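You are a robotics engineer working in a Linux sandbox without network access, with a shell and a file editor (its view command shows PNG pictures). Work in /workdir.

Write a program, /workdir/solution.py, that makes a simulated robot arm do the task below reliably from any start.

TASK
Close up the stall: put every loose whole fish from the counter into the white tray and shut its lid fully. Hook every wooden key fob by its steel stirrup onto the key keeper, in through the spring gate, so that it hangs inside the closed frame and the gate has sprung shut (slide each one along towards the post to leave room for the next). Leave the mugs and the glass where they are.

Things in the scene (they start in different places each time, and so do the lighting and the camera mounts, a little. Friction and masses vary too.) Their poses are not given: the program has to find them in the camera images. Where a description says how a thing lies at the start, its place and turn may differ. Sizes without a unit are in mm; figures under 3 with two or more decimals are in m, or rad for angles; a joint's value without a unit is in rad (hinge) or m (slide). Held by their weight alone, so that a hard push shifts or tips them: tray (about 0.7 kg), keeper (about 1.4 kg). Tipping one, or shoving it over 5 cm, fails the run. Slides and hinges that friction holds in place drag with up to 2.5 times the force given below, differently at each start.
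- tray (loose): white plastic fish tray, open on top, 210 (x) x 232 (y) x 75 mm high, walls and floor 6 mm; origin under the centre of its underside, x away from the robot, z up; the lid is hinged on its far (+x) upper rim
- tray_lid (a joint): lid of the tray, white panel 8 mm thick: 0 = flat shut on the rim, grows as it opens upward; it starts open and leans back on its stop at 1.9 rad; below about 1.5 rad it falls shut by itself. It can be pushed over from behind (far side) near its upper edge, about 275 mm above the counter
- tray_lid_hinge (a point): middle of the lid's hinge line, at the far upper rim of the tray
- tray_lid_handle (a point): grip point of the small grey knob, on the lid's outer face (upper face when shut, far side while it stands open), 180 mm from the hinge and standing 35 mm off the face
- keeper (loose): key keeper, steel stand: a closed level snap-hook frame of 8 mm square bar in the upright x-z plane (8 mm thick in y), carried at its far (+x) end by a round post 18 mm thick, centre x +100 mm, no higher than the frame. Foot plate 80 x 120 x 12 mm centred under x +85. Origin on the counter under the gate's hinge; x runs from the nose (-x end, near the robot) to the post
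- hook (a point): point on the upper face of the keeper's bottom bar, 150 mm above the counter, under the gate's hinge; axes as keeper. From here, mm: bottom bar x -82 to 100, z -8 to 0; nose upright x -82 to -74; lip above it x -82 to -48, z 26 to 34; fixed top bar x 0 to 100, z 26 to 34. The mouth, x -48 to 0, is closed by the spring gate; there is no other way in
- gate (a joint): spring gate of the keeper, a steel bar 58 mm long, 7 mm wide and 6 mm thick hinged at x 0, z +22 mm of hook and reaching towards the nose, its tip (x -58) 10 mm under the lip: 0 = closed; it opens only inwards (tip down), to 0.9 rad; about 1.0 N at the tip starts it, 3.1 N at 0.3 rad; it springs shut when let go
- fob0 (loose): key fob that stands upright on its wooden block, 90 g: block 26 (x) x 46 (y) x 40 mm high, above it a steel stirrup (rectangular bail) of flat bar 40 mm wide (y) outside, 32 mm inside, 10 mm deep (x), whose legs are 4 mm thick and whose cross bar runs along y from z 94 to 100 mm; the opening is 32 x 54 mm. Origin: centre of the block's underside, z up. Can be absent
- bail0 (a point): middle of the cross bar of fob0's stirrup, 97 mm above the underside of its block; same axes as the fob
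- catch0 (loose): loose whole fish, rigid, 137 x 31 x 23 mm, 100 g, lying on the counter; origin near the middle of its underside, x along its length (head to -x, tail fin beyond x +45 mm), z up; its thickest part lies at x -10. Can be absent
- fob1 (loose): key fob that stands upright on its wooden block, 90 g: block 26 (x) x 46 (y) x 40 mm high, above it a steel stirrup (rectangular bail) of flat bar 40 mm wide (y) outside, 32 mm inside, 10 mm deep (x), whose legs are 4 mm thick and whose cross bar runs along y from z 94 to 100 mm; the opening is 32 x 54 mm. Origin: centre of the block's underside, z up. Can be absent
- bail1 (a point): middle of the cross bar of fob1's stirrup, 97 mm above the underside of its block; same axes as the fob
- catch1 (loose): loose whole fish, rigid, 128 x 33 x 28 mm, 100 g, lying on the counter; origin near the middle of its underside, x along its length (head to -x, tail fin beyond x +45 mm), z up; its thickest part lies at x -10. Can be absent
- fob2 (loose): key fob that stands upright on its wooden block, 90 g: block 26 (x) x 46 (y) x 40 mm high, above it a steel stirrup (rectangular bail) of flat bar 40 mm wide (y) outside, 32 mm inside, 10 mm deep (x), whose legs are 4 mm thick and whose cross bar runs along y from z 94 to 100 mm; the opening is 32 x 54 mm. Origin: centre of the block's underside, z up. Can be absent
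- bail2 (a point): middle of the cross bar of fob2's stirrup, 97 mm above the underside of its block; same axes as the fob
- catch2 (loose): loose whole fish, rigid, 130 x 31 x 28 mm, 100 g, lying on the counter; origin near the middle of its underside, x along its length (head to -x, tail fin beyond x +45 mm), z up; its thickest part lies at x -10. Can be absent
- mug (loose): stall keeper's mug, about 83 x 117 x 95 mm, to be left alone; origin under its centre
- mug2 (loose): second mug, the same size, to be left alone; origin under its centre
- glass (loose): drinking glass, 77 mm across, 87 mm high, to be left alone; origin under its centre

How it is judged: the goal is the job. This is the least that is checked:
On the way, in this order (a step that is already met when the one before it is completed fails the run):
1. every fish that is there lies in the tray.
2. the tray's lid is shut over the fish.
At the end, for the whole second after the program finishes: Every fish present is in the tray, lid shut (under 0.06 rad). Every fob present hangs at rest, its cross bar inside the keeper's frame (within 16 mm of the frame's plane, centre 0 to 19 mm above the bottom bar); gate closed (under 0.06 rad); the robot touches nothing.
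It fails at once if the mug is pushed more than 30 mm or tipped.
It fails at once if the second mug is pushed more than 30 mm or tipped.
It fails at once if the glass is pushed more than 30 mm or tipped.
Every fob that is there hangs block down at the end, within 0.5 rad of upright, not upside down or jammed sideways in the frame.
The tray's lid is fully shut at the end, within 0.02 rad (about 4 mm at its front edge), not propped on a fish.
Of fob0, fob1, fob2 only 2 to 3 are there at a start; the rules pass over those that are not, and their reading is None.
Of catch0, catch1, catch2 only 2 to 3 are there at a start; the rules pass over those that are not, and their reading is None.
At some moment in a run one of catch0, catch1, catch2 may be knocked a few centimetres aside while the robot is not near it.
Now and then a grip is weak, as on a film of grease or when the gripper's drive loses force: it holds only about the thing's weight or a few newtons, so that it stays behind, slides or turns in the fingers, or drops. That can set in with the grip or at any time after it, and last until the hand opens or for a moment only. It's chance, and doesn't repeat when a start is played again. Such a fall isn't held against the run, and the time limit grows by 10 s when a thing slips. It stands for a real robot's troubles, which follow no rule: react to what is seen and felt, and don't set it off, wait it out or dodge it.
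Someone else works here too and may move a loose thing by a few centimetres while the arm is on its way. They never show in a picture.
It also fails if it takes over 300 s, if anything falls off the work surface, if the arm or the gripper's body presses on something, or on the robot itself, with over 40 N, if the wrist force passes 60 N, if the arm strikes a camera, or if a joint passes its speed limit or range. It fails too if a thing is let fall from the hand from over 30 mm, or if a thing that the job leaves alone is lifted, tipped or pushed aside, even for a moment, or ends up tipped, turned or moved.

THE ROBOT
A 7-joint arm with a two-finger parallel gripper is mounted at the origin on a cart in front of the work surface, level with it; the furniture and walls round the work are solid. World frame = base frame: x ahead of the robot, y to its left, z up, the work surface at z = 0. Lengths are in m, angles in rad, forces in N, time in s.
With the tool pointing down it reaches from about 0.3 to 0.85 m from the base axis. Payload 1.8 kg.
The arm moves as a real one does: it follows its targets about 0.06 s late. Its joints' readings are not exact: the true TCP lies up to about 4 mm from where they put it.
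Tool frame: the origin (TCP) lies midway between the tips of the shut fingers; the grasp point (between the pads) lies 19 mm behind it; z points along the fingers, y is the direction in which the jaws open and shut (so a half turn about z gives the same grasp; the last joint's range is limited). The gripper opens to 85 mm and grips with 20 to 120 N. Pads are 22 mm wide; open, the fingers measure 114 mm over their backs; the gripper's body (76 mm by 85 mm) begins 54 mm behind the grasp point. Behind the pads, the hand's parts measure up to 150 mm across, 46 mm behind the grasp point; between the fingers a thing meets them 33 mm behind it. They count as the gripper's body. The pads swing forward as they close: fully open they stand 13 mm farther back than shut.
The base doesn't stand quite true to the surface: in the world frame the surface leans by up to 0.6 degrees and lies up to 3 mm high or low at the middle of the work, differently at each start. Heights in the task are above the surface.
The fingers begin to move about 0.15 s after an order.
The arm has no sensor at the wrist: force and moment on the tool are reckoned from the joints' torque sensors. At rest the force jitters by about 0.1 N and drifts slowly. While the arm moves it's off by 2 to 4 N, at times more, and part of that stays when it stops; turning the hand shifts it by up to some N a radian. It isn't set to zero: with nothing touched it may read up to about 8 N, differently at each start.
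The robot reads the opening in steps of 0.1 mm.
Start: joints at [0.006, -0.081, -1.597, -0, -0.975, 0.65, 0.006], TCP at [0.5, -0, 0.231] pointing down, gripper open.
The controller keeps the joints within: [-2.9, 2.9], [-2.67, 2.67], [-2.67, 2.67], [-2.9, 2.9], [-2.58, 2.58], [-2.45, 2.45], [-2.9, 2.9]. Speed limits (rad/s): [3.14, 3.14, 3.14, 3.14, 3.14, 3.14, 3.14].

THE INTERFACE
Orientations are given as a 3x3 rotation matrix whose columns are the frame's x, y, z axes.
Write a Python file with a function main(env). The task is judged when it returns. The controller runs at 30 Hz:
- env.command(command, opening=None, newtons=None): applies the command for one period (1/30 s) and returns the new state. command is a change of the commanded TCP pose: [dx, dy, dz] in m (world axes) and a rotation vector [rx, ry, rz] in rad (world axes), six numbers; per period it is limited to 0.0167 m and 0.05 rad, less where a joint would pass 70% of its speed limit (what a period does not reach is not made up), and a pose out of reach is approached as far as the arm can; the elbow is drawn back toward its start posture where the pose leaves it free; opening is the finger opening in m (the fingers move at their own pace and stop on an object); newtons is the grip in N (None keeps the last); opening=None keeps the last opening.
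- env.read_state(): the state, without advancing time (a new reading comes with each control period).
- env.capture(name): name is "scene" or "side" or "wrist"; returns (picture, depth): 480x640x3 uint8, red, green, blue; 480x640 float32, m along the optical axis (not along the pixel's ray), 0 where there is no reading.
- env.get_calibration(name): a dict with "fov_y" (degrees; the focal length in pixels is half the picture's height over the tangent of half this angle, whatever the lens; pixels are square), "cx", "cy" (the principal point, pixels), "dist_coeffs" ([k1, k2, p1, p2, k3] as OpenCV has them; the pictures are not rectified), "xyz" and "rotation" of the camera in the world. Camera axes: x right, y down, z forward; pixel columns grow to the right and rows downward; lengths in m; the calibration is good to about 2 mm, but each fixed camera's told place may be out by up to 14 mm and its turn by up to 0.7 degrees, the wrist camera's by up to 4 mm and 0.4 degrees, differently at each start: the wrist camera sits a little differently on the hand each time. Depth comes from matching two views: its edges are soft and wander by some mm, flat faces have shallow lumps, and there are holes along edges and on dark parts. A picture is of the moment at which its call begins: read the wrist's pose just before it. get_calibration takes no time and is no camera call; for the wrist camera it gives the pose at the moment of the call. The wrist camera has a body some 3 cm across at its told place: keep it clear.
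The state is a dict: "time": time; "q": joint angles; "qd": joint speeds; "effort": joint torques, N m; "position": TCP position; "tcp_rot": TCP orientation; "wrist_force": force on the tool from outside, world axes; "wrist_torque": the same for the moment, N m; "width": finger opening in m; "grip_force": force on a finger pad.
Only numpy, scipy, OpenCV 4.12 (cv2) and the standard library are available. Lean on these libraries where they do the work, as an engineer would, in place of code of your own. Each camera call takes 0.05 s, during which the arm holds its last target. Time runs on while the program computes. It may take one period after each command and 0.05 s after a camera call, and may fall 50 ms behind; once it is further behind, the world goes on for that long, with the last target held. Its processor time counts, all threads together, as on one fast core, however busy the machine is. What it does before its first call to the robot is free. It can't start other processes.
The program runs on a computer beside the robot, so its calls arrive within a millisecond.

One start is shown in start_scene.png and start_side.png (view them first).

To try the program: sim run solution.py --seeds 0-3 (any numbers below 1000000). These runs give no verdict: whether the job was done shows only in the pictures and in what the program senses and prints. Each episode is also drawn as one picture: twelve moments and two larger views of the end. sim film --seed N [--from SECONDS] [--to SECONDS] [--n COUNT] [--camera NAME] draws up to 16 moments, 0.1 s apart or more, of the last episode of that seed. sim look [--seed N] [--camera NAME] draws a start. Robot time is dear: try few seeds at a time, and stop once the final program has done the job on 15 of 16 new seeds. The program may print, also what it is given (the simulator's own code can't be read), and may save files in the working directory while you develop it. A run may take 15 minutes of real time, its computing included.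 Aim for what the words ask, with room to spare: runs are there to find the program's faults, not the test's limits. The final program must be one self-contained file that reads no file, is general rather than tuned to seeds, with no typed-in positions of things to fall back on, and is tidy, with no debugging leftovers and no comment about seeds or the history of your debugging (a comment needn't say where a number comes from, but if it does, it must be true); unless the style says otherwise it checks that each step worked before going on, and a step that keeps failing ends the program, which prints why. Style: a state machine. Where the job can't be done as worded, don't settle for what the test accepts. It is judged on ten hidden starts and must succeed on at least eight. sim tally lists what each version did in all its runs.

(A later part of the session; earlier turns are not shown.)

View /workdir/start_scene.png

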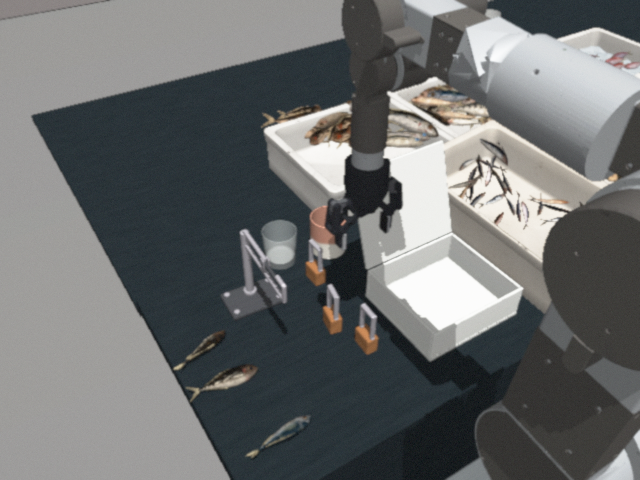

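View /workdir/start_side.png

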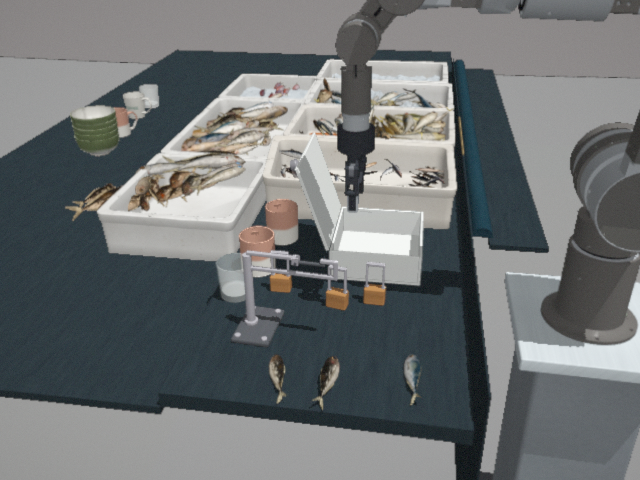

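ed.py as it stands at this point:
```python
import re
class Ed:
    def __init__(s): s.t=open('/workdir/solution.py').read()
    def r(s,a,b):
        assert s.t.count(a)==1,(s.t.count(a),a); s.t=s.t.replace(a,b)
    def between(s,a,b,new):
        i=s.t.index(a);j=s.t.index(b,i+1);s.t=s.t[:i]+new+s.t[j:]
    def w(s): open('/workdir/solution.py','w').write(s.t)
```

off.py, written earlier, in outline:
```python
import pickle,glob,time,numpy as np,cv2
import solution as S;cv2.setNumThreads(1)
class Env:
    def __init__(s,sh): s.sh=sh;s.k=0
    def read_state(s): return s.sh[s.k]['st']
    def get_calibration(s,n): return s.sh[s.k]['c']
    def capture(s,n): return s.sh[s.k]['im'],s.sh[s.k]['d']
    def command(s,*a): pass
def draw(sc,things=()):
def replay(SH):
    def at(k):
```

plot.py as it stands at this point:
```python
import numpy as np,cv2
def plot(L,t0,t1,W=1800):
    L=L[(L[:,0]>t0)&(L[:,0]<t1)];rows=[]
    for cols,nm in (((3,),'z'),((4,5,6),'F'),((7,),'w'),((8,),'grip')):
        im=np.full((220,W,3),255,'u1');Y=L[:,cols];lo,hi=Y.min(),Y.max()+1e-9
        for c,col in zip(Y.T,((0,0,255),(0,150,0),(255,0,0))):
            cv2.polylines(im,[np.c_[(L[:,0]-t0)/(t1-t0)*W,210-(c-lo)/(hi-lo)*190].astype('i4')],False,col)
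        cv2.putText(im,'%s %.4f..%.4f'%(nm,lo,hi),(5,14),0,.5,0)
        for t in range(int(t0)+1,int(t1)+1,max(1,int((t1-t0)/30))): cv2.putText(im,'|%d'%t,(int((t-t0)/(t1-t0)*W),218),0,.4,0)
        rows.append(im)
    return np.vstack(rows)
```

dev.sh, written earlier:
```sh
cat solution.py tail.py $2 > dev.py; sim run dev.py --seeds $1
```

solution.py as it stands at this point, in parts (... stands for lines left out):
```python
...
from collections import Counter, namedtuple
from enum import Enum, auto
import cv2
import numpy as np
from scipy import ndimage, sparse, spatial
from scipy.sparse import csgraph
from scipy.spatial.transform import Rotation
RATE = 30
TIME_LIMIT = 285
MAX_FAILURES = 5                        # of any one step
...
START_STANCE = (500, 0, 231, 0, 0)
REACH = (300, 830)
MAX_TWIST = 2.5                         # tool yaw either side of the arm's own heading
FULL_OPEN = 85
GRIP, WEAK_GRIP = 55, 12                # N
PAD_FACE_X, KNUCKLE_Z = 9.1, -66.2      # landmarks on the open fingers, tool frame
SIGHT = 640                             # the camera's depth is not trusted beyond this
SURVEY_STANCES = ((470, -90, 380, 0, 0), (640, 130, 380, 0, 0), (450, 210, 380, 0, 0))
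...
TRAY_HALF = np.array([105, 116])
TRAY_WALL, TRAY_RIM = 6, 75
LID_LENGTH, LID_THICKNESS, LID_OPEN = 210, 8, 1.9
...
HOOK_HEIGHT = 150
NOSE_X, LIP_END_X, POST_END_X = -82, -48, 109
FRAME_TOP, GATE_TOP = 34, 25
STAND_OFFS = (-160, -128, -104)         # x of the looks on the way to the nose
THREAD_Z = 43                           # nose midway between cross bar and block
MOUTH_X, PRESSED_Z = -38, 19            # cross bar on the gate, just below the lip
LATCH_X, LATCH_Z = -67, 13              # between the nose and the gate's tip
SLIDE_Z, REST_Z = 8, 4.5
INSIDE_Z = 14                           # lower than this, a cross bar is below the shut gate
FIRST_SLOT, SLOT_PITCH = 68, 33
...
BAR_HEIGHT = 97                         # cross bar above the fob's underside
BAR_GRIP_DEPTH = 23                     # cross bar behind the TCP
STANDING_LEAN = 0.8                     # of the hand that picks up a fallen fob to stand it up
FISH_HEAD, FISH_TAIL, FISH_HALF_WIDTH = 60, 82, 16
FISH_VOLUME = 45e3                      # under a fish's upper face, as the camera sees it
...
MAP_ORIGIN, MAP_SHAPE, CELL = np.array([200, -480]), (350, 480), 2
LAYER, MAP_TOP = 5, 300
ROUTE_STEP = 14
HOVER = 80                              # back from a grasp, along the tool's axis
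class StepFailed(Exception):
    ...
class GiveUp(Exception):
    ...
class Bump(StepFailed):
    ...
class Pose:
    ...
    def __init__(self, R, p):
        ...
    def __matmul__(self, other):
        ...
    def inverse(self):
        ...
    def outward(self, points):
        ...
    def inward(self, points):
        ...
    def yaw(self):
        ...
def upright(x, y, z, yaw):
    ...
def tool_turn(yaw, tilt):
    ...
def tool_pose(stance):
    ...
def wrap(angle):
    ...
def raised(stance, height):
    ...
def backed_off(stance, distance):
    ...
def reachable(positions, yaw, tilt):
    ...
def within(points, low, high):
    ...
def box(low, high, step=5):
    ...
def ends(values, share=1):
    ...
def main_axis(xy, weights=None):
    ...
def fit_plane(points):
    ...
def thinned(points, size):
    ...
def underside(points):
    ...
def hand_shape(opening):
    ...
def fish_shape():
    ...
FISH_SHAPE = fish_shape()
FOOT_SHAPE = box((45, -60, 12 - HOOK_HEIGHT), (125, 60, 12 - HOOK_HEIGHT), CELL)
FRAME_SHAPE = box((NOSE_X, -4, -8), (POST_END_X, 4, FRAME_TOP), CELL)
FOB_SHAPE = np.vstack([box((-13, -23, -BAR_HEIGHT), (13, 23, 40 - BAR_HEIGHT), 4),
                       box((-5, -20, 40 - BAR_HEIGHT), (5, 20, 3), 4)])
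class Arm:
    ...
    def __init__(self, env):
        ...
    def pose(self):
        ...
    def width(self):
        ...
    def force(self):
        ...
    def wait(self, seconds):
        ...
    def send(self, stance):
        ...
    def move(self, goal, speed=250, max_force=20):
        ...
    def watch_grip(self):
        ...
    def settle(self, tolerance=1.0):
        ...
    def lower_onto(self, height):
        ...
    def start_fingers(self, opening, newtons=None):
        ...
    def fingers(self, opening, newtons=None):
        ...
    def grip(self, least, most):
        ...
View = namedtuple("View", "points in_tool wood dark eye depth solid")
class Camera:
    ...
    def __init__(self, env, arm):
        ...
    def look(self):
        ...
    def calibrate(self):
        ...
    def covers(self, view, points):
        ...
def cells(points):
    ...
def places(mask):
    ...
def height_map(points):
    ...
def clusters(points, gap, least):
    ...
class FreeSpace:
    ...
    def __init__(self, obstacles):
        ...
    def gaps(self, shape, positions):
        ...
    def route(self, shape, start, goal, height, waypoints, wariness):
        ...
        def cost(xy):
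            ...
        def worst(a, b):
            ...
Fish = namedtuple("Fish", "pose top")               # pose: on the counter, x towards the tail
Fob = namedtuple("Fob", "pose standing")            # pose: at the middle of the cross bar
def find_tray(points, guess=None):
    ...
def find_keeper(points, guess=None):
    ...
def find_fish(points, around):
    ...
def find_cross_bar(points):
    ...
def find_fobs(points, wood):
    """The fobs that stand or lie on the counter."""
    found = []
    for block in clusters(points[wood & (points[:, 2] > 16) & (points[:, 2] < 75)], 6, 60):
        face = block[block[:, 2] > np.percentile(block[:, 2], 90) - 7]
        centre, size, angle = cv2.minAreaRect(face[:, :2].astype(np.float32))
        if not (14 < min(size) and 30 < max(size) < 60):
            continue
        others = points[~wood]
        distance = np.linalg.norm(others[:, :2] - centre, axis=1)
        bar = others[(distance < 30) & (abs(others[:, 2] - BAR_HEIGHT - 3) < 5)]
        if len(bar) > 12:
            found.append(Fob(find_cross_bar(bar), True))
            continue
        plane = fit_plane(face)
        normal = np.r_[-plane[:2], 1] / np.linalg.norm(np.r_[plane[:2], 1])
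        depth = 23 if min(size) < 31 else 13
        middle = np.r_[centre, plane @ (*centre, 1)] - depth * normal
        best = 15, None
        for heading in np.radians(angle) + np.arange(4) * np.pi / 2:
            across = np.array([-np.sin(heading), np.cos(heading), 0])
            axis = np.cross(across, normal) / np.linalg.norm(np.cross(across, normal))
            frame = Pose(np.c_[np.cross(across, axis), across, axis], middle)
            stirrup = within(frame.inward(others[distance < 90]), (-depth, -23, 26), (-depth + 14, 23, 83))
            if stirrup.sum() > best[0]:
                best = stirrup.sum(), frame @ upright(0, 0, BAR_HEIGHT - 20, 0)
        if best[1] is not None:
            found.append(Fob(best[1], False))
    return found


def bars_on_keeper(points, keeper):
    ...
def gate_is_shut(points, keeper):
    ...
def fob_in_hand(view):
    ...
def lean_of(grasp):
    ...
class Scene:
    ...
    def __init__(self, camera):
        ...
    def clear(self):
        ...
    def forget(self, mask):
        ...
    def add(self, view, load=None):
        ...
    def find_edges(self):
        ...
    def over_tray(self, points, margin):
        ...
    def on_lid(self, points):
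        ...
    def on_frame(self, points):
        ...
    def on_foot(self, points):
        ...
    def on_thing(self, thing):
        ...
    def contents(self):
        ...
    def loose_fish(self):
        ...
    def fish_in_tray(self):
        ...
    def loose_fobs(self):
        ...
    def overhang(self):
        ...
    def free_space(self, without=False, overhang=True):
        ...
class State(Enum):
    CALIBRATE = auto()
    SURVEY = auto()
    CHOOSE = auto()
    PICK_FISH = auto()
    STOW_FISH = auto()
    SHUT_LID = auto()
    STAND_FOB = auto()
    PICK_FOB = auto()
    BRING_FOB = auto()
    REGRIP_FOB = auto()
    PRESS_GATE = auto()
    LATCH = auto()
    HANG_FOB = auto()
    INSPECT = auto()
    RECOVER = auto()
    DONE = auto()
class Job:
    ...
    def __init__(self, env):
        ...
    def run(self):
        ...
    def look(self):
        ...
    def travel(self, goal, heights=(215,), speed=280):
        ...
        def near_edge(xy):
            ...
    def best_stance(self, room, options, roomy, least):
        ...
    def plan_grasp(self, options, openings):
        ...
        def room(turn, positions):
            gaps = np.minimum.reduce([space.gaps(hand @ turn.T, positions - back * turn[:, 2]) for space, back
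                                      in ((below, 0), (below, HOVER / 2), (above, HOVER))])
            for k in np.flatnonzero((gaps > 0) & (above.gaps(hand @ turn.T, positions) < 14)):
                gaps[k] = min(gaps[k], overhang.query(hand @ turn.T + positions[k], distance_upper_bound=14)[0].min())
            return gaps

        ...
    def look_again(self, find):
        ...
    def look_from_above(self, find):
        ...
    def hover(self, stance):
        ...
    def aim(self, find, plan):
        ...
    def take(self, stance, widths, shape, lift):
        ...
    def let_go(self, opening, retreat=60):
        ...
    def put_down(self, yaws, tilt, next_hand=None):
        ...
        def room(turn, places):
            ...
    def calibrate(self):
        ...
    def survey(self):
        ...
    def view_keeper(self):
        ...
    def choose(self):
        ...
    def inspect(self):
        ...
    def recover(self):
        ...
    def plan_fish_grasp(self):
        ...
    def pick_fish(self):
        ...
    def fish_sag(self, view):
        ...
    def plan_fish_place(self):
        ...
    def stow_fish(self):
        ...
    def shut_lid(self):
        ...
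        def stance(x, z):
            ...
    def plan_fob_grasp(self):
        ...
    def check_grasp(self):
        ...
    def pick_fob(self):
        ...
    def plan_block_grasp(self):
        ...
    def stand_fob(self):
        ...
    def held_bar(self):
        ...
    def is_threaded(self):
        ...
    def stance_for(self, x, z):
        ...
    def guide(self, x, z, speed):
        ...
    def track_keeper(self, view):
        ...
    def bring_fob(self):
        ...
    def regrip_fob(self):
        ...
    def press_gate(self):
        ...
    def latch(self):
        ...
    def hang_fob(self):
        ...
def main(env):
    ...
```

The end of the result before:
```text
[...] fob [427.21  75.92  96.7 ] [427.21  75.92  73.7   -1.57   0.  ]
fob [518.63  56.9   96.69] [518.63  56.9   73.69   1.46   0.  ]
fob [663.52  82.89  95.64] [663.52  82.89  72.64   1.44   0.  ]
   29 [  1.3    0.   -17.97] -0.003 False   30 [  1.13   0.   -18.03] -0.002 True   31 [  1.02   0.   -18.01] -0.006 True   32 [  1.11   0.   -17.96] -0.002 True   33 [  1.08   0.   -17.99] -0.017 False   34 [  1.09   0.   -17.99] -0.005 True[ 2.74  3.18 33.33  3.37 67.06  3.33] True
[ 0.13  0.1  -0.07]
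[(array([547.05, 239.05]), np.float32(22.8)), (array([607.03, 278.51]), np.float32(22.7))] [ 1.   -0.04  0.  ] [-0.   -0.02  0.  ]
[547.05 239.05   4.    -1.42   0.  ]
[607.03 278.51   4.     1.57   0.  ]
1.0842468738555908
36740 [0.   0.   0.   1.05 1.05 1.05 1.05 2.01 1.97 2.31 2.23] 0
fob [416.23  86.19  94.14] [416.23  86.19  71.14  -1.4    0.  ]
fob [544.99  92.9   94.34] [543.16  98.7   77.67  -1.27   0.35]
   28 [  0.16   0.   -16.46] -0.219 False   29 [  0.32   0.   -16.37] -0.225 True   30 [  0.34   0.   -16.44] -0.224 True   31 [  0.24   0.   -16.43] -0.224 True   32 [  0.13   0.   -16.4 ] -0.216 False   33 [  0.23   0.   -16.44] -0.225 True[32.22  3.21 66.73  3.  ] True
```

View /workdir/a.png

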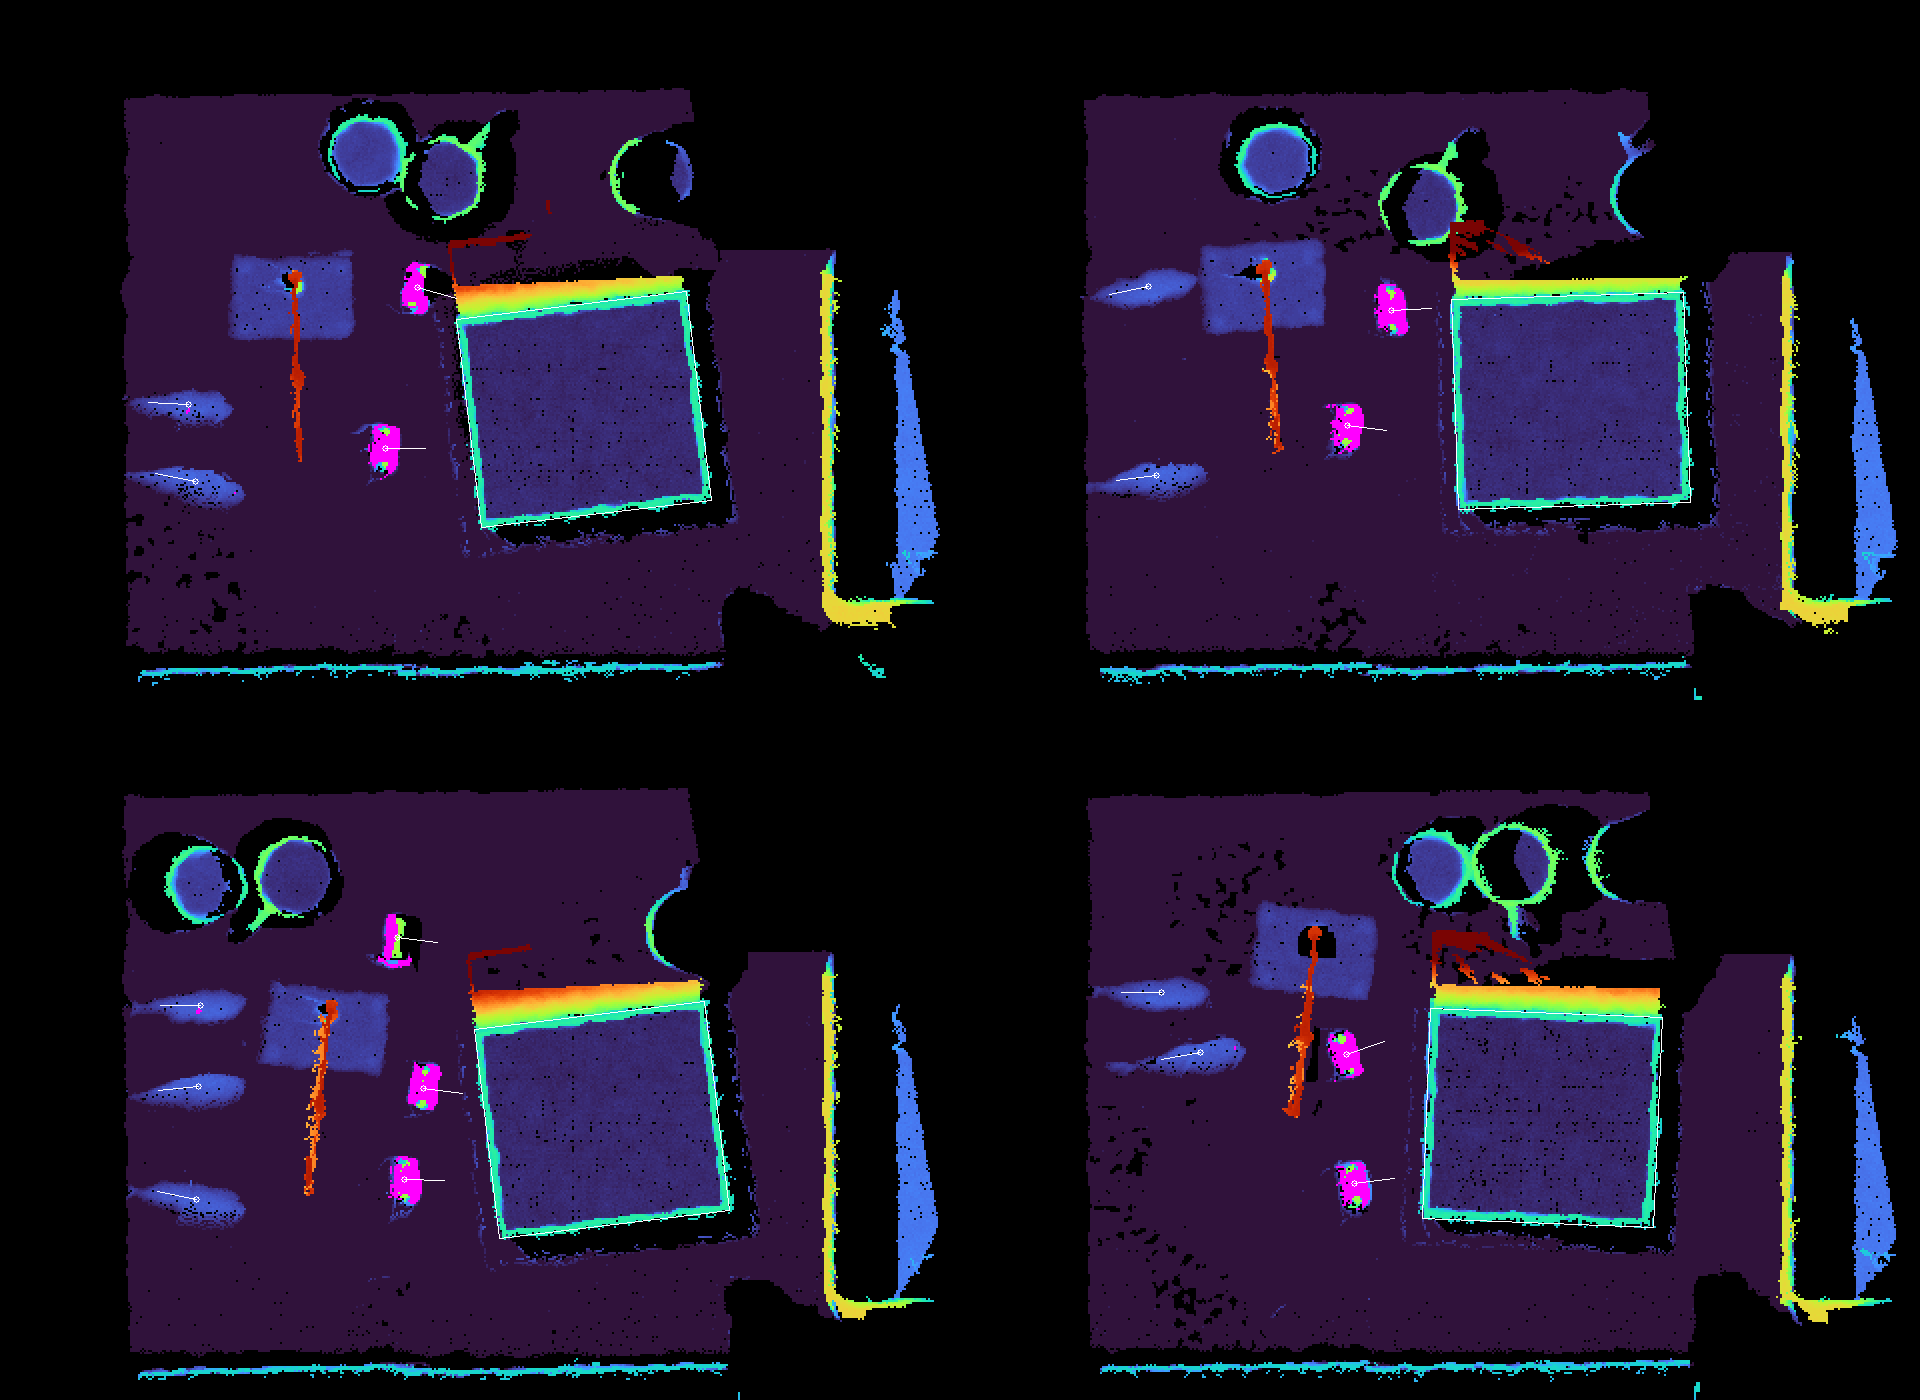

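```bash
cd /workdir; python3 - <<'E'
from ed import *
e=Ed()
e.between("        if not (14 < min(size)","        plane = fit_plane(face)",'''        if max(size) > 62:
            continue
        others = points[~wood]
        distance = np.linalg.norm(others[:, :2] - centre, axis=1)
        bar = others[(distance < 36) & (abs(others[:, 2] - BAR_HEIGHT - 2) < 5)]
        if len(bar) > 12:
            pose = find_cross_bar(bar)
            depth, length, _ = np.ptp(np.percentile(pose.inward(bar), (2, 98), axis=0), axis=0)
            if depth < 18 and 22 < length < 50:
                if all(np.linalg.norm(pose.p - fob.pose.p) > 20 for fob in found):
                    found.append(Fob(pose, True))
                continue
        if min(size) < 18 or max(size) < 30:
            continue
''')
e.r('''            gaps = np.minimum.reduce([space.gaps(hand @ turn.T, positions - back * turn[:, 2]) for space, back
                                      in ((below, 0), (below, HOVER / 2), (above, HOVER))])
            for k in np.flatnonzero((gaps > 0) & (above.gaps(hand @ turn.T, positions) < 14)):''','''            shape = underside(hand @ turn.T)
            gaps = np.minimum.reduce([space.gaps(shape, positions - back * turn[:, 2]) for space, back
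                                      in ((below, 0), (below, HOVER / 2), (above, HOVER))])
            for k in np.flatnonzero((gaps > 0) & (above.gaps(shape, positions) < 14)):''')
e.w()
E
cat > drop.py <<'E'

def bx(j): return j.held_bar()[0] if j.grasp is not None else -999
def bz(j): return j.held_bar()[2] if j.grasp is not None else -999
def ty(j): return j.arm.stance[1]
PLANS={36738:[('bring_fob',lambda j:bz(j)>40 and bx(j)>-135),('latch',lambda j:True)],
 33440:[('bring_fob',lambda j:bx(j)<-110),('bring_fob',lambda j:-68<bx(j)<-50 and bz(j)>40)],
 35410:[('bring_fob',lambda j:-106<bx(j)<-95 and 40<bz(j)<46 and abs(j.held_bar()[1])<5),('latch',lambda j:bx(j)<-52),('hang_fob',lambda j:bx(j)>-30)],
 36740:[('stow_fish',lambda j:ty(j)<130),('stow_fish',lambda j:False),('bring_fob',lambda j:bz(j)>40)]}
PLANS[36740][1]=('stow_fish',lambda j:j.scene.fish_in_tray()>.5 and ty(j)<20)
NOFISH={36738,33440,35410}
def SETUP(job,rec):
    rec.todo=list(PLANS.get(rec.tag,[]));rec.n=0
    if rec.tag in NOFISH: job.scene.loose_fish=lambda:[];job.scene.fish_in_tray=lambda:9
def PRE(s,a):
    if not hasattr(s,'todo'): return a
    j=s.job
    if s.n:
        s.n-=1
        if s.n==0: return (a[0],0,55)
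    elif s.todo and j.arm.held_width and s.state==s.todo[0][0] and (s.state!='stow_fish' or len(s.log)%5==0) and s.todo[0][1](j):
        s.todo.pop(0);s.n=8;print('DROP',round(s.e.read_state()['time'],1),j.arm.stance);return (a[0],j.arm.width()/1000+.008,55)
    return a
E
rm d/r_*; time sh dev.sh 1,3,4,5 drop.py
```

```text
seed 1: ran (180.6 s, 2.92 s of it while the program computed)
  peaks (forces smoothed over 0.04 s; joint_speed as a share of its limit): {'wrist_N': 8.5, 'joint_speed': 0.7}; upsets: ['catch1 knocked at 44.2 s']
  printed:
    tag 36738
    0.1 #0 calibrate 
    2.6 #3 survey 
    6.0 #6 choose 
    6.0 #6 shut_lid 
    12.0 #8 survey 
    16.1 #11 choose [459.    95.63  96.31] 1.0
    17.3 #12 pick_fob [457.04  94.94  95.77   1.5    0.  ] 38.8 [  0.79   0.   -23.33]
    DROP 26.9 [391.54 184.63 170.54   0.02   0.  ]
    23 s, BRING_FOB: the fob is not where it should be in the hand
    27.4 #16 recover 
    28.7 #16 survey 
    35.0 #20 choose [614.77  62.68  96.23] 1.0
    35.0 #20 pick_fob [614.17  60.33  95.12   1.33   0.  ] 38.9 [  0.96   0.   -23.75]
    40.3 #22 bring_fob [-37.98   0.07  43.21] [  1.06   0.   -23.82] -0.002 [522.95 187.29 149.94] 0.028
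    48.8 #25 press_gate [-37.58  -0.12  19.52] [  1.06   0.   -23.8 ] -0.024 [522.95 187.29 149.94] 0.028
    DROP 50.5 [483.93 186.19 145.14   0.03   0.  ]
    50 s, LATCH: the fob has shifted in the fingers
    52.1 #28 recover 
    53.7 #28 survey 
    59.9 #32 choose 
    59.9 #32 regrip_fob [-67.31   0.14   3.81] [  0.62   0.   -21.01] 0.07 [523.48 184.92 149.35] 0.024
    63.3 #33 hang_fob [67.81  3.07] [523.68 184.87 149.4 ]
    69.7 #34 choose [388.59  12.76  12.17] 0.0
    69.7 #34 stand_fob 
    80.6 #35 survey 
    88.3 #39 choose [332.4  120.74  12.67] 0.0
    88.3 #39 stand_fob 
    100.3 #40 survey 
    109.8 #44 choose [338.31 119.78  95.53] 1.0
    109.9 #44 pick_fob [335.88 121.59  96.26   1.51   0.  ] 38.6 [  1.9   0.  -20.7]
    117.1 #46 bring_fob [-38.    -0.45  45.95] [  1.84   0.   -20.64] 0.01 [523.24 187.03 149.88] 0.025
    130 s, PRESS_GATE: the cross bar did not get below the lip
    135.1 #52 recover 
    137.5 #52 survey 
    145.3 #56 choose 
    145.3 #56 regrip_fob [-38.21  -0.41  43.89] [  0.43   0.   -18.46] 0.013 [526.96 185.92 148.81] 0.027
    151.9 #57 press_gate [-38.94  -0.77  21.15] [  0.39   0.   -18.46] 0.002 [526.96 185.92 148.81] 0.027
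    157.4 #60 latch [-67.16  -0.54  15.65] [  0.53   0.   -18.44] 0.028 [526.96 185.92 148.81] 0.027
    159.8 #61 hang_fob [33.92  3.18 67.02  3.27] [524.37 184.91 149.35]
    168.2 #62 choose 
    168.2 #62 survey 
    175.9 #66 choose 
    175.9 #66 inspect [33.7   3.04 67.74  3.16] [524.06 184.78 149.44]
    Done: 0 fish under the shut lid, 2 fobs on the keeper.
    dips []
    real 515 captures 67 67
seed 3: ran (97.02 s, 1.74 s of it while the program computed)
  peaks (forces smoothed over 0.04 s; joint_speed as a share of its limit): {'wrist_N': 13.67, 'joint_speed': 0.44}; upsets: ['catch0 was moved 25 mm at 19.9 s', 'catch2 knocked at 36.8 s']
  printed:
    tag 33440
    0.0 #0 calibrate 
    2.4 #3 survey 
    6.0 #6 choose 
    6.0 #6 shut_lid 
    12.0 #8 survey 
    16.5 #11 choose [479.54  93.98  95.71] 1.0
    17.8 #12 pick_fob [478.9   92.67  95.05   1.45   0.  ] 38.9 [  0.95   0.   -23.39]
    DROP 23.9 [415.4   95.75  95.05   0.87  -0.  ]
    23 s, BRING_FOB: the grip has gone weak
    24.4 #14 recover 
    25.8 #14 survey 
    32.3 #18 choose [398.51 100.59  95.85] 1.0
    32.3 #18 pick_fob [398.18 100.98  95.25   0.73   0.  ] 38.9 [  0.97   0.   -23.32]
    DROP 42.3 [467.31 165.83 168.83   0.08  -0.  ]
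    37.1 #20 bring_fob [-37.7   -0.27  43.53] [  1.11   0.   -23.27] -0.002 [532.13 171.2  149.1 ] 0.083
    43 s, PRESS_GATE: the fob has shifted in the fingers
    43.2 #24 recover 
    44.9 #24 survey 
    51.0 #28 choose 
    51.0 #28 regrip_fob [-38.41   0.72  41.29] [  0.29   0.   -21.15] -0.002 [533.01 169.76 148.95] 0.084
    55.2 #29 press_gate [-37.93  -0.25  19.44] [  0.58   0.   -18.62] 0.009 [533.01 169.76 148.95] 0.084
    56.7 #31 latch [-67.09   0.24  13.21] [  0.71   0.   -18.68] 0.009 [533.01 169.76 148.95] 0.084
    58.3 #32 hang_fob [68.13  3.28] [532.84 169.8  148.83]
    64.5 #33 choose [595.27  50.02  95.93] 1.0
    64.5 #33 pick_fob [593.65  46.76  94.92   1.62   0.  ] 38.9 [  0.62   0.   -23.34]
    70.2 #35 bring_fob [-37.94  -0.06  43.2 ] [  0.67   0.   -23.44] -0.005 [532.77 171.52 149.05] 0.083
    78.0 #38 press_gate [-37.89  -0.17  19.47] [  0.53   0.   -23.46] -0.01 [532.77 171.52 149.05] 0.083
    79.7 #40 latch [-67.18   0.04  13.14] [  0.53   0.   -23.42] -0.003 [532.77 171.52 149.05] 0.083
    81.3 #41 hang_fob [35.26  3.25 68.18  3.19] [532.93 169.64 148.86]
    86.9 #42 choose [593.65  46.76  95.92] 1.0
    86.9 #42 survey 
    93.2 #46 choose [593.65  46.76  95.92] 1.0
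    93.2 #46 inspect [34.96  3.58 67.83  3.36] [533.1  169.72 148.74]
    Done: 0 fish under the shut lid, 2 fobs on the keeper.
    dips [53.78]
    real 251 captures 47 43
seed 4: ran (148.62 s, 2.98 s of it while the program computed)
  peaks (forces smoothed over 0.04 s; joint_speed as a share of its limit): {'wrist_N': 6.41, 'joint_speed': 0.41}
  printed:
    tag 35410
    0.1 #0 calibrate 
    2.5 #3 survey 
    5.8 #6 choose 
    5.8 #6 shut_lid 
    11.7 #8 survey 
    15.9 #11 choose [662.92  82.57  95.7 ] 1.0
    17 s, PICK_FOB: the fob's block is not under its cross bar
    22.7 #14 recover 
    25.7 #14 survey 
    33.6 #18 choose [426.72  75.26  96.97] 1.0
    33.6 #18 pick_fob [425.61  77.75  96.85  -1.54   0.  ] 39.7 [ -0.23   0.   -23.71]
    DROP 45.1 [389.   177.29 175.21  -0.1   -0.  ]
    40 s, BRING_FOB: the fob is not where it should be in the hand
    45.5 #24 recover 
    46.9 #24 survey 
    53.0 #28 choose [662.8   48.02  95.03] 1.0
    53.0 #28 pick_fob [663.02  50.    96.16  -1.66   0.  ] 38.9 [  0.02   0.   -23.94]
    58.6 #30 bring_fob [-37.91  -0.11  43.22] [ -0.04   0.   -24.02] -0.005 [492.98 166.22 151.41] -0.098
    67.2 #33 press_gate [-37.77   0.09  19.66] [  0.04   0.   -24.04] -0.006 [492.98 166.22 151.41] -0.098
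    DROP 69.6 [438.47 171.58 142.93  -0.1   -0.  ]
    68.9 #35 latch [-68.77   0.31   3.11] [ -2.15   0.   -13.74] -0.082 [492.98 166.22 151.41] -0.098
    DROP 73.2 [471.39 168.35 145.89  -0.1   -0.08]
    71 s, HANG_FOB: the load slipped out of the fingers
    73.8 #36 recover 
    75.2 #36 survey 
    81.3 #40 choose 
    81.3 #40 regrip_fob [-12.2    0.46   4.08] [  0.43   0.   -21.18] -0.002 [492.54 164.97 150.45] -0.101
    84.5 #41 hang_fob [67.98  3.32] [492.43 165.66 150.47]
    89.8 #42 choose [519.18  57.34  96.75] 1.0
    89.9 #42 pick_fob [518.72  57.11  96.51  -1.67   0.  ] 38.9 [ -0.23   0.   -23.81]
    95.4 #44 bring_fob [-37.95  -0.05  43.21] [ -0.25   0.   -23.87] -0.003 [492.79 168.75 151.44] -0.1
    103.0 #47 press_gate [-37.73   0.06  19.57] [ -0.13   0.   -23.84] -0.008 [492.79 168.75 151.44] -0.1
    104.6 #49 latch [-67.25  -0.02  13.2 ] [ -0.21   0.   -23.87] 0.007 [492.79 168.75 151.44] -0.1
    106.3 #50 hang_fob [34.33  3.38 66.85  3.51] [493.   165.08 150.34]
    112.0 #51 choose [517.33 178.51  14.45] 0.0
    112 s, STAND_FOB: there is no room for the hand round the thing
    113.1 #52 recover 
    114.5 #52 survey 
    120.4 #56 choose [516.06 176.16  12.38] 0.0
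    120 s, STAND_FOB: there is no room for the hand round the thing
    121.7 #57 recover 
    123.1 #57 survey 
    129.0 #61 choose [515.89 173.26  13.74] 0.0
    129 s, STAND_FOB: there is no room for the hand round the thing
    130.2 #62 recover 
    131.6 #62 survey 
    137.5 #66 choose [515.16 177.82  12.84] 0.0
    137 s, STAND_FOB: there is no room for the hand round the thing
    138.7 #67 recover 
    140.1 #67 survey 
    146.0 #71 choose [515.32 177.48  12.27] 0.0
    146 s, STAND_FOB: there is no room for the hand round the thing
    Stopped: STAND_FOB keeps failing: there is no room for the hand round the thing.
    dips [39.59]
    real 436 captures 72 83
seed 5: ran (159.3 s, 3.85 s of it while the program computed)
  peaks (forces smoothed over 0.04 s; joint_speed as a share of its limit): {'wrist_N': 4.82, 'joint_speed': 0.65}; upsets: ['catch2 knocked at 61.9 s']
  printed:
    /workdir/dev.py:953: RuntimeWarning: invalid value encountered in arccos
      gaps *= reachable(places, np.arctan2(x_axis[1], x_axis[0]), np.arccos(-z_axis[2]) * -np.sign(x_axis[2]))
    tag 36740
    0.0 #0 calibrate 
    2.4 #3 survey 
    6.0 #6 choose [547.59 239.16   0.  ] 23.2
    6.0 #6 pick_fish [550.01 246.21  49.    -1.4    0.  ] 26.1 None
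    DROP 14.9 [406.61 121.66 110.2   -1.5    0.  ]
    12 s, STOW_FISH: the grip has gone weak
    15.4 #8 recover 
    16.8 #8 survey 
    22.8 #11 choose [360.85  71.6    0.  ] 22.8
    22.8 #11 pick_fish [364.57  71.5   49.    -1.36   0.  ] 26.6 None
    27.9 #13 stow_fish 1.06
    35.4 #15 choose [607.38 279.39   0.  ] 22.0
    35.4 #15 pick_fish [609.8  282.69  49.    -1.58   0.  ] 26.2 None
    DROP 44.5 [432.93 -12.52 110.08  -1.6    0.  ]
    41 s, STOW_FISH: the grip has gone weak
    45.0 #17 recover 
    46.4 #17 survey 
    52.5 #20 choose [609.8  282.69   0.  ] 21.4
    52.5 #20 shut_lid 
    59.0 #22 survey 
    63.1 #25 choose [549.18  95.98  94.26] 1.0
    64.4 #26 pick_fob [549.31  94.38  97.14  -1.3    0.35] 38.5 [ -0.24   0.   -18.07]
    DROP 70.4 [549.31  94.38 177.29  -1.3    0.35]
    70 s, BRING_FOB: the grip has gone weak
    70.9 #28 recover 
    72.3 #28 survey 
    79.3 #32 choose [452.97 198.23  10.1 ] 0.0
    79.3 #32 stand_fob 
    94.1 #33 survey 
    101.0 #37 choose [400.23 155.03  93.91] 1.0
    101.0 #37 pick_fob [404.33 160.9   93.61  -0.45   0.  ] 38.8 [  0.54   0.   -22.97]
    105.7 #39 bring_fob [-37.99   0.13  43.21] [  0.09   0.   -22.87] 0.004 [565.83 140.38 147.1 ] -0.123
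    111.9 #42 press_gate [-37.72   0.11  19.72] [  0.02   0.   -22.9 ] 0.006 [565.83 140.38 147.1 ] -0.123
    113.5 #44 latch [-67.41   0.39  13.17] [ -0.05   0.   -22.92] 0.005 [565.83 140.38 147.1 ] -0.123
    115.2 #45 hang_fob [66.23  3.29] [567.14 137.34 147.09]
    121.3 #46 choose [594.67  -6.07  14.81] 0.0
    121 s, STAND_FOB: there is no room for the hand round the thing
    122.7 #47 recover 
    124.1 #47 survey 
    130.2 #51 choose [602.4   -3.11  14.15] 0.0
    130 s, STAND_FOB: the thing is no longer where it was seen
    131.5 #52 recover 
    132.9 #52 survey 
    139.1 #56 choose [595.91  -6.19  16.04] 0.0
    139 s, STAND_FOB: the thing is no longer where it was seen
    140.3 #57 recover 
    141.7 #57 survey 
    147.8 #61 choose [602.17  -3.92  17.86] 0.0
    148 s, STAND_FOB: the thing is no longer where it was seen
    149.1 #62 recover 
    150.5 #62 survey 
    156.7 #66 choose [598.89  -4.21  16.59] 0.0
    157 s, STAND_FOB: the thing is no longer where it was seen
    Stopped: STAND_FOB keeps failing: the thing is no longer where it was seen.
    dips []
    real 486 captures 67 74
seed 1 drawn, picture: /workdir/pics/film_18_1.png
seed 3 drawn, picture: /workdir/pics/film_18_3.png
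seed 4 drawn, picture: /workdir/pics/film_18_4.png
seed 5 drawn, picture: /workdir/pics/film_18_5.png
4 run

real	9m4.780s
user	0m0.024s
sys	0m0.035s
```

```bash
cd /workdir; python3 -c "
from off import *
from plot import *
A=load(35410);B=load(36740);C=load(36738)
I=[A[13],A[24],A[51],A[55], B[28],B[46],B[51],B[50], C[34],C[35],C[39],C[40]]
cv2.imwrite('a.png',np.vstack([np.hstack([s['im'][...,::-1] for s in I[i:i+4]]) for i in (0,4,8)]))
cv2.imwrite('b.png',plot(np.load('d/l_36738.npy'),100,170))
for k in range(34,62): print(k,C[k]['state'],C[k]['st']['position'],C[k]['st']['q'])
"; sim film --seed 1 --from 72 --to 101 --n 16 --camera side
```

View /workdir/a.png

```text
34 stand_fob [0.39 0.01 0.22] [ 0.04 -0.39 -1.87 -0.   -1.11  0.56  0.01]
35 survey [0.45 0.21 0.38] [ 0.44 -0.06 -1.29  0.   -1.04  0.89  0.44]
36 survey [0.64 0.13 0.38] [ 0.2   0.39 -0.84  0.   -0.82  1.1   0.21]
37 survey [ 0.47 -0.09  0.38] [-0.18 -0.12 -1.33 -0.   -1.04  0.89 -0.18]
38 survey [0.56 0.18 0.27] [ 0.33  0.15 -1.29 -0.   -0.89  0.81  0.3 ]
39 stand_fob [0.34 0.12 0.22] [ 0.35 -0.5  -1.94  0.   -1.15  0.55  0.01]
40 survey [0.45 0.21 0.38] [ 0.44 -0.04 -1.26  0.   -1.04  0.91  0.46]
41 survey [0.64 0.13 0.38] [ 0.21  0.41 -0.81 -0.01 -0.82  1.13  0.23]
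42 survey [ 0.47 -0.09  0.39] [-0.17 -0.1  -1.31 -0.02 -1.04  0.91 -0.15]
43 survey [0.55 0.18 0.28] [ 0.33  0.15 -1.29 -0.   -0.9   0.83  0.33]
44 pick_fob [0.34 0.12 0.16] [ 0.37 -0.47 -2.04 -0.02 -1.11  0.46 -1.15]
45 pick_fob [0.34 0.12 0.1 ] [ 0.38 -0.42 -2.13 -0.02 -1.06  0.38 -1.11]
46 bring_fob [0.36 0.18 0.18] [ 0.46 -0.29 -1.88  0.01 -1.06  0.54  0.46]
47 bring_fob [0.39 0.18 0.18] [ 0.44 -0.2  -1.8   0.01 -1.02  0.56  0.44]
48 bring_fob [0.42 0.18 0.18] [ 0.42 -0.14 -1.75  0.   -0.99  0.58  0.41]
49 press_gate [0.48 0.19 0.18] [ 0.37  0.03 -1.6   0.   -0.92  0.63  0.37]
50 press_gate [0.48 0.19 0.15] [ 0.37  0.05 -1.63  0.   -0.9   0.6   0.37]
51 press_gate [0.48 0.19 0.15] [ 0.37  0.04 -1.64 -0.   -0.9   0.59  0.37]
52 survey [0.45 0.21 0.39] [ 0.44 -0.05 -1.26  0.   -1.03  0.92  0.46]
53 survey [0.64 0.13 0.38] [ 0.21  0.41 -0.82 -0.   -0.81  1.14  0.23]
54 survey [ 0.47 -0.09  0.39] [-0.17 -0.1  -1.31 -0.02 -1.04  0.91 -0.15]
55 survey [0.55 0.18 0.28] [ 0.33  0.17 -1.27 -0.   -0.9   0.83  0.32]
56 regrip_fob [0.49 0.18 0.16] [ 0.37  0.04 -1.62 -0.   -0.91  0.6   0.37]
57 press_gate [0.49 0.18 0.18] [ 0.36  0.05 -1.58  0.   -0.92  0.63  0.36]
58 press_gate [0.49 0.18 0.15] [ 0.36  0.07 -1.61  0.   -0.9   0.61  0.36]
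59 press_gate [0.49 0.18 0.15] [ 0.37  0.05 -1.62 -0.   -0.9   0.59  0.36]
60 latch [0.46 0.18 0.15] [ 0.39 -0.02 -1.71 -0.   -0.93  0.56  0.38]
61 hang_fob [0.55 0.19 0.28] [ 0.33  0.17 -1.26 -0.   -0.91  0.83  0.33]
picture: /workdir/pics/part_1_1.png
```

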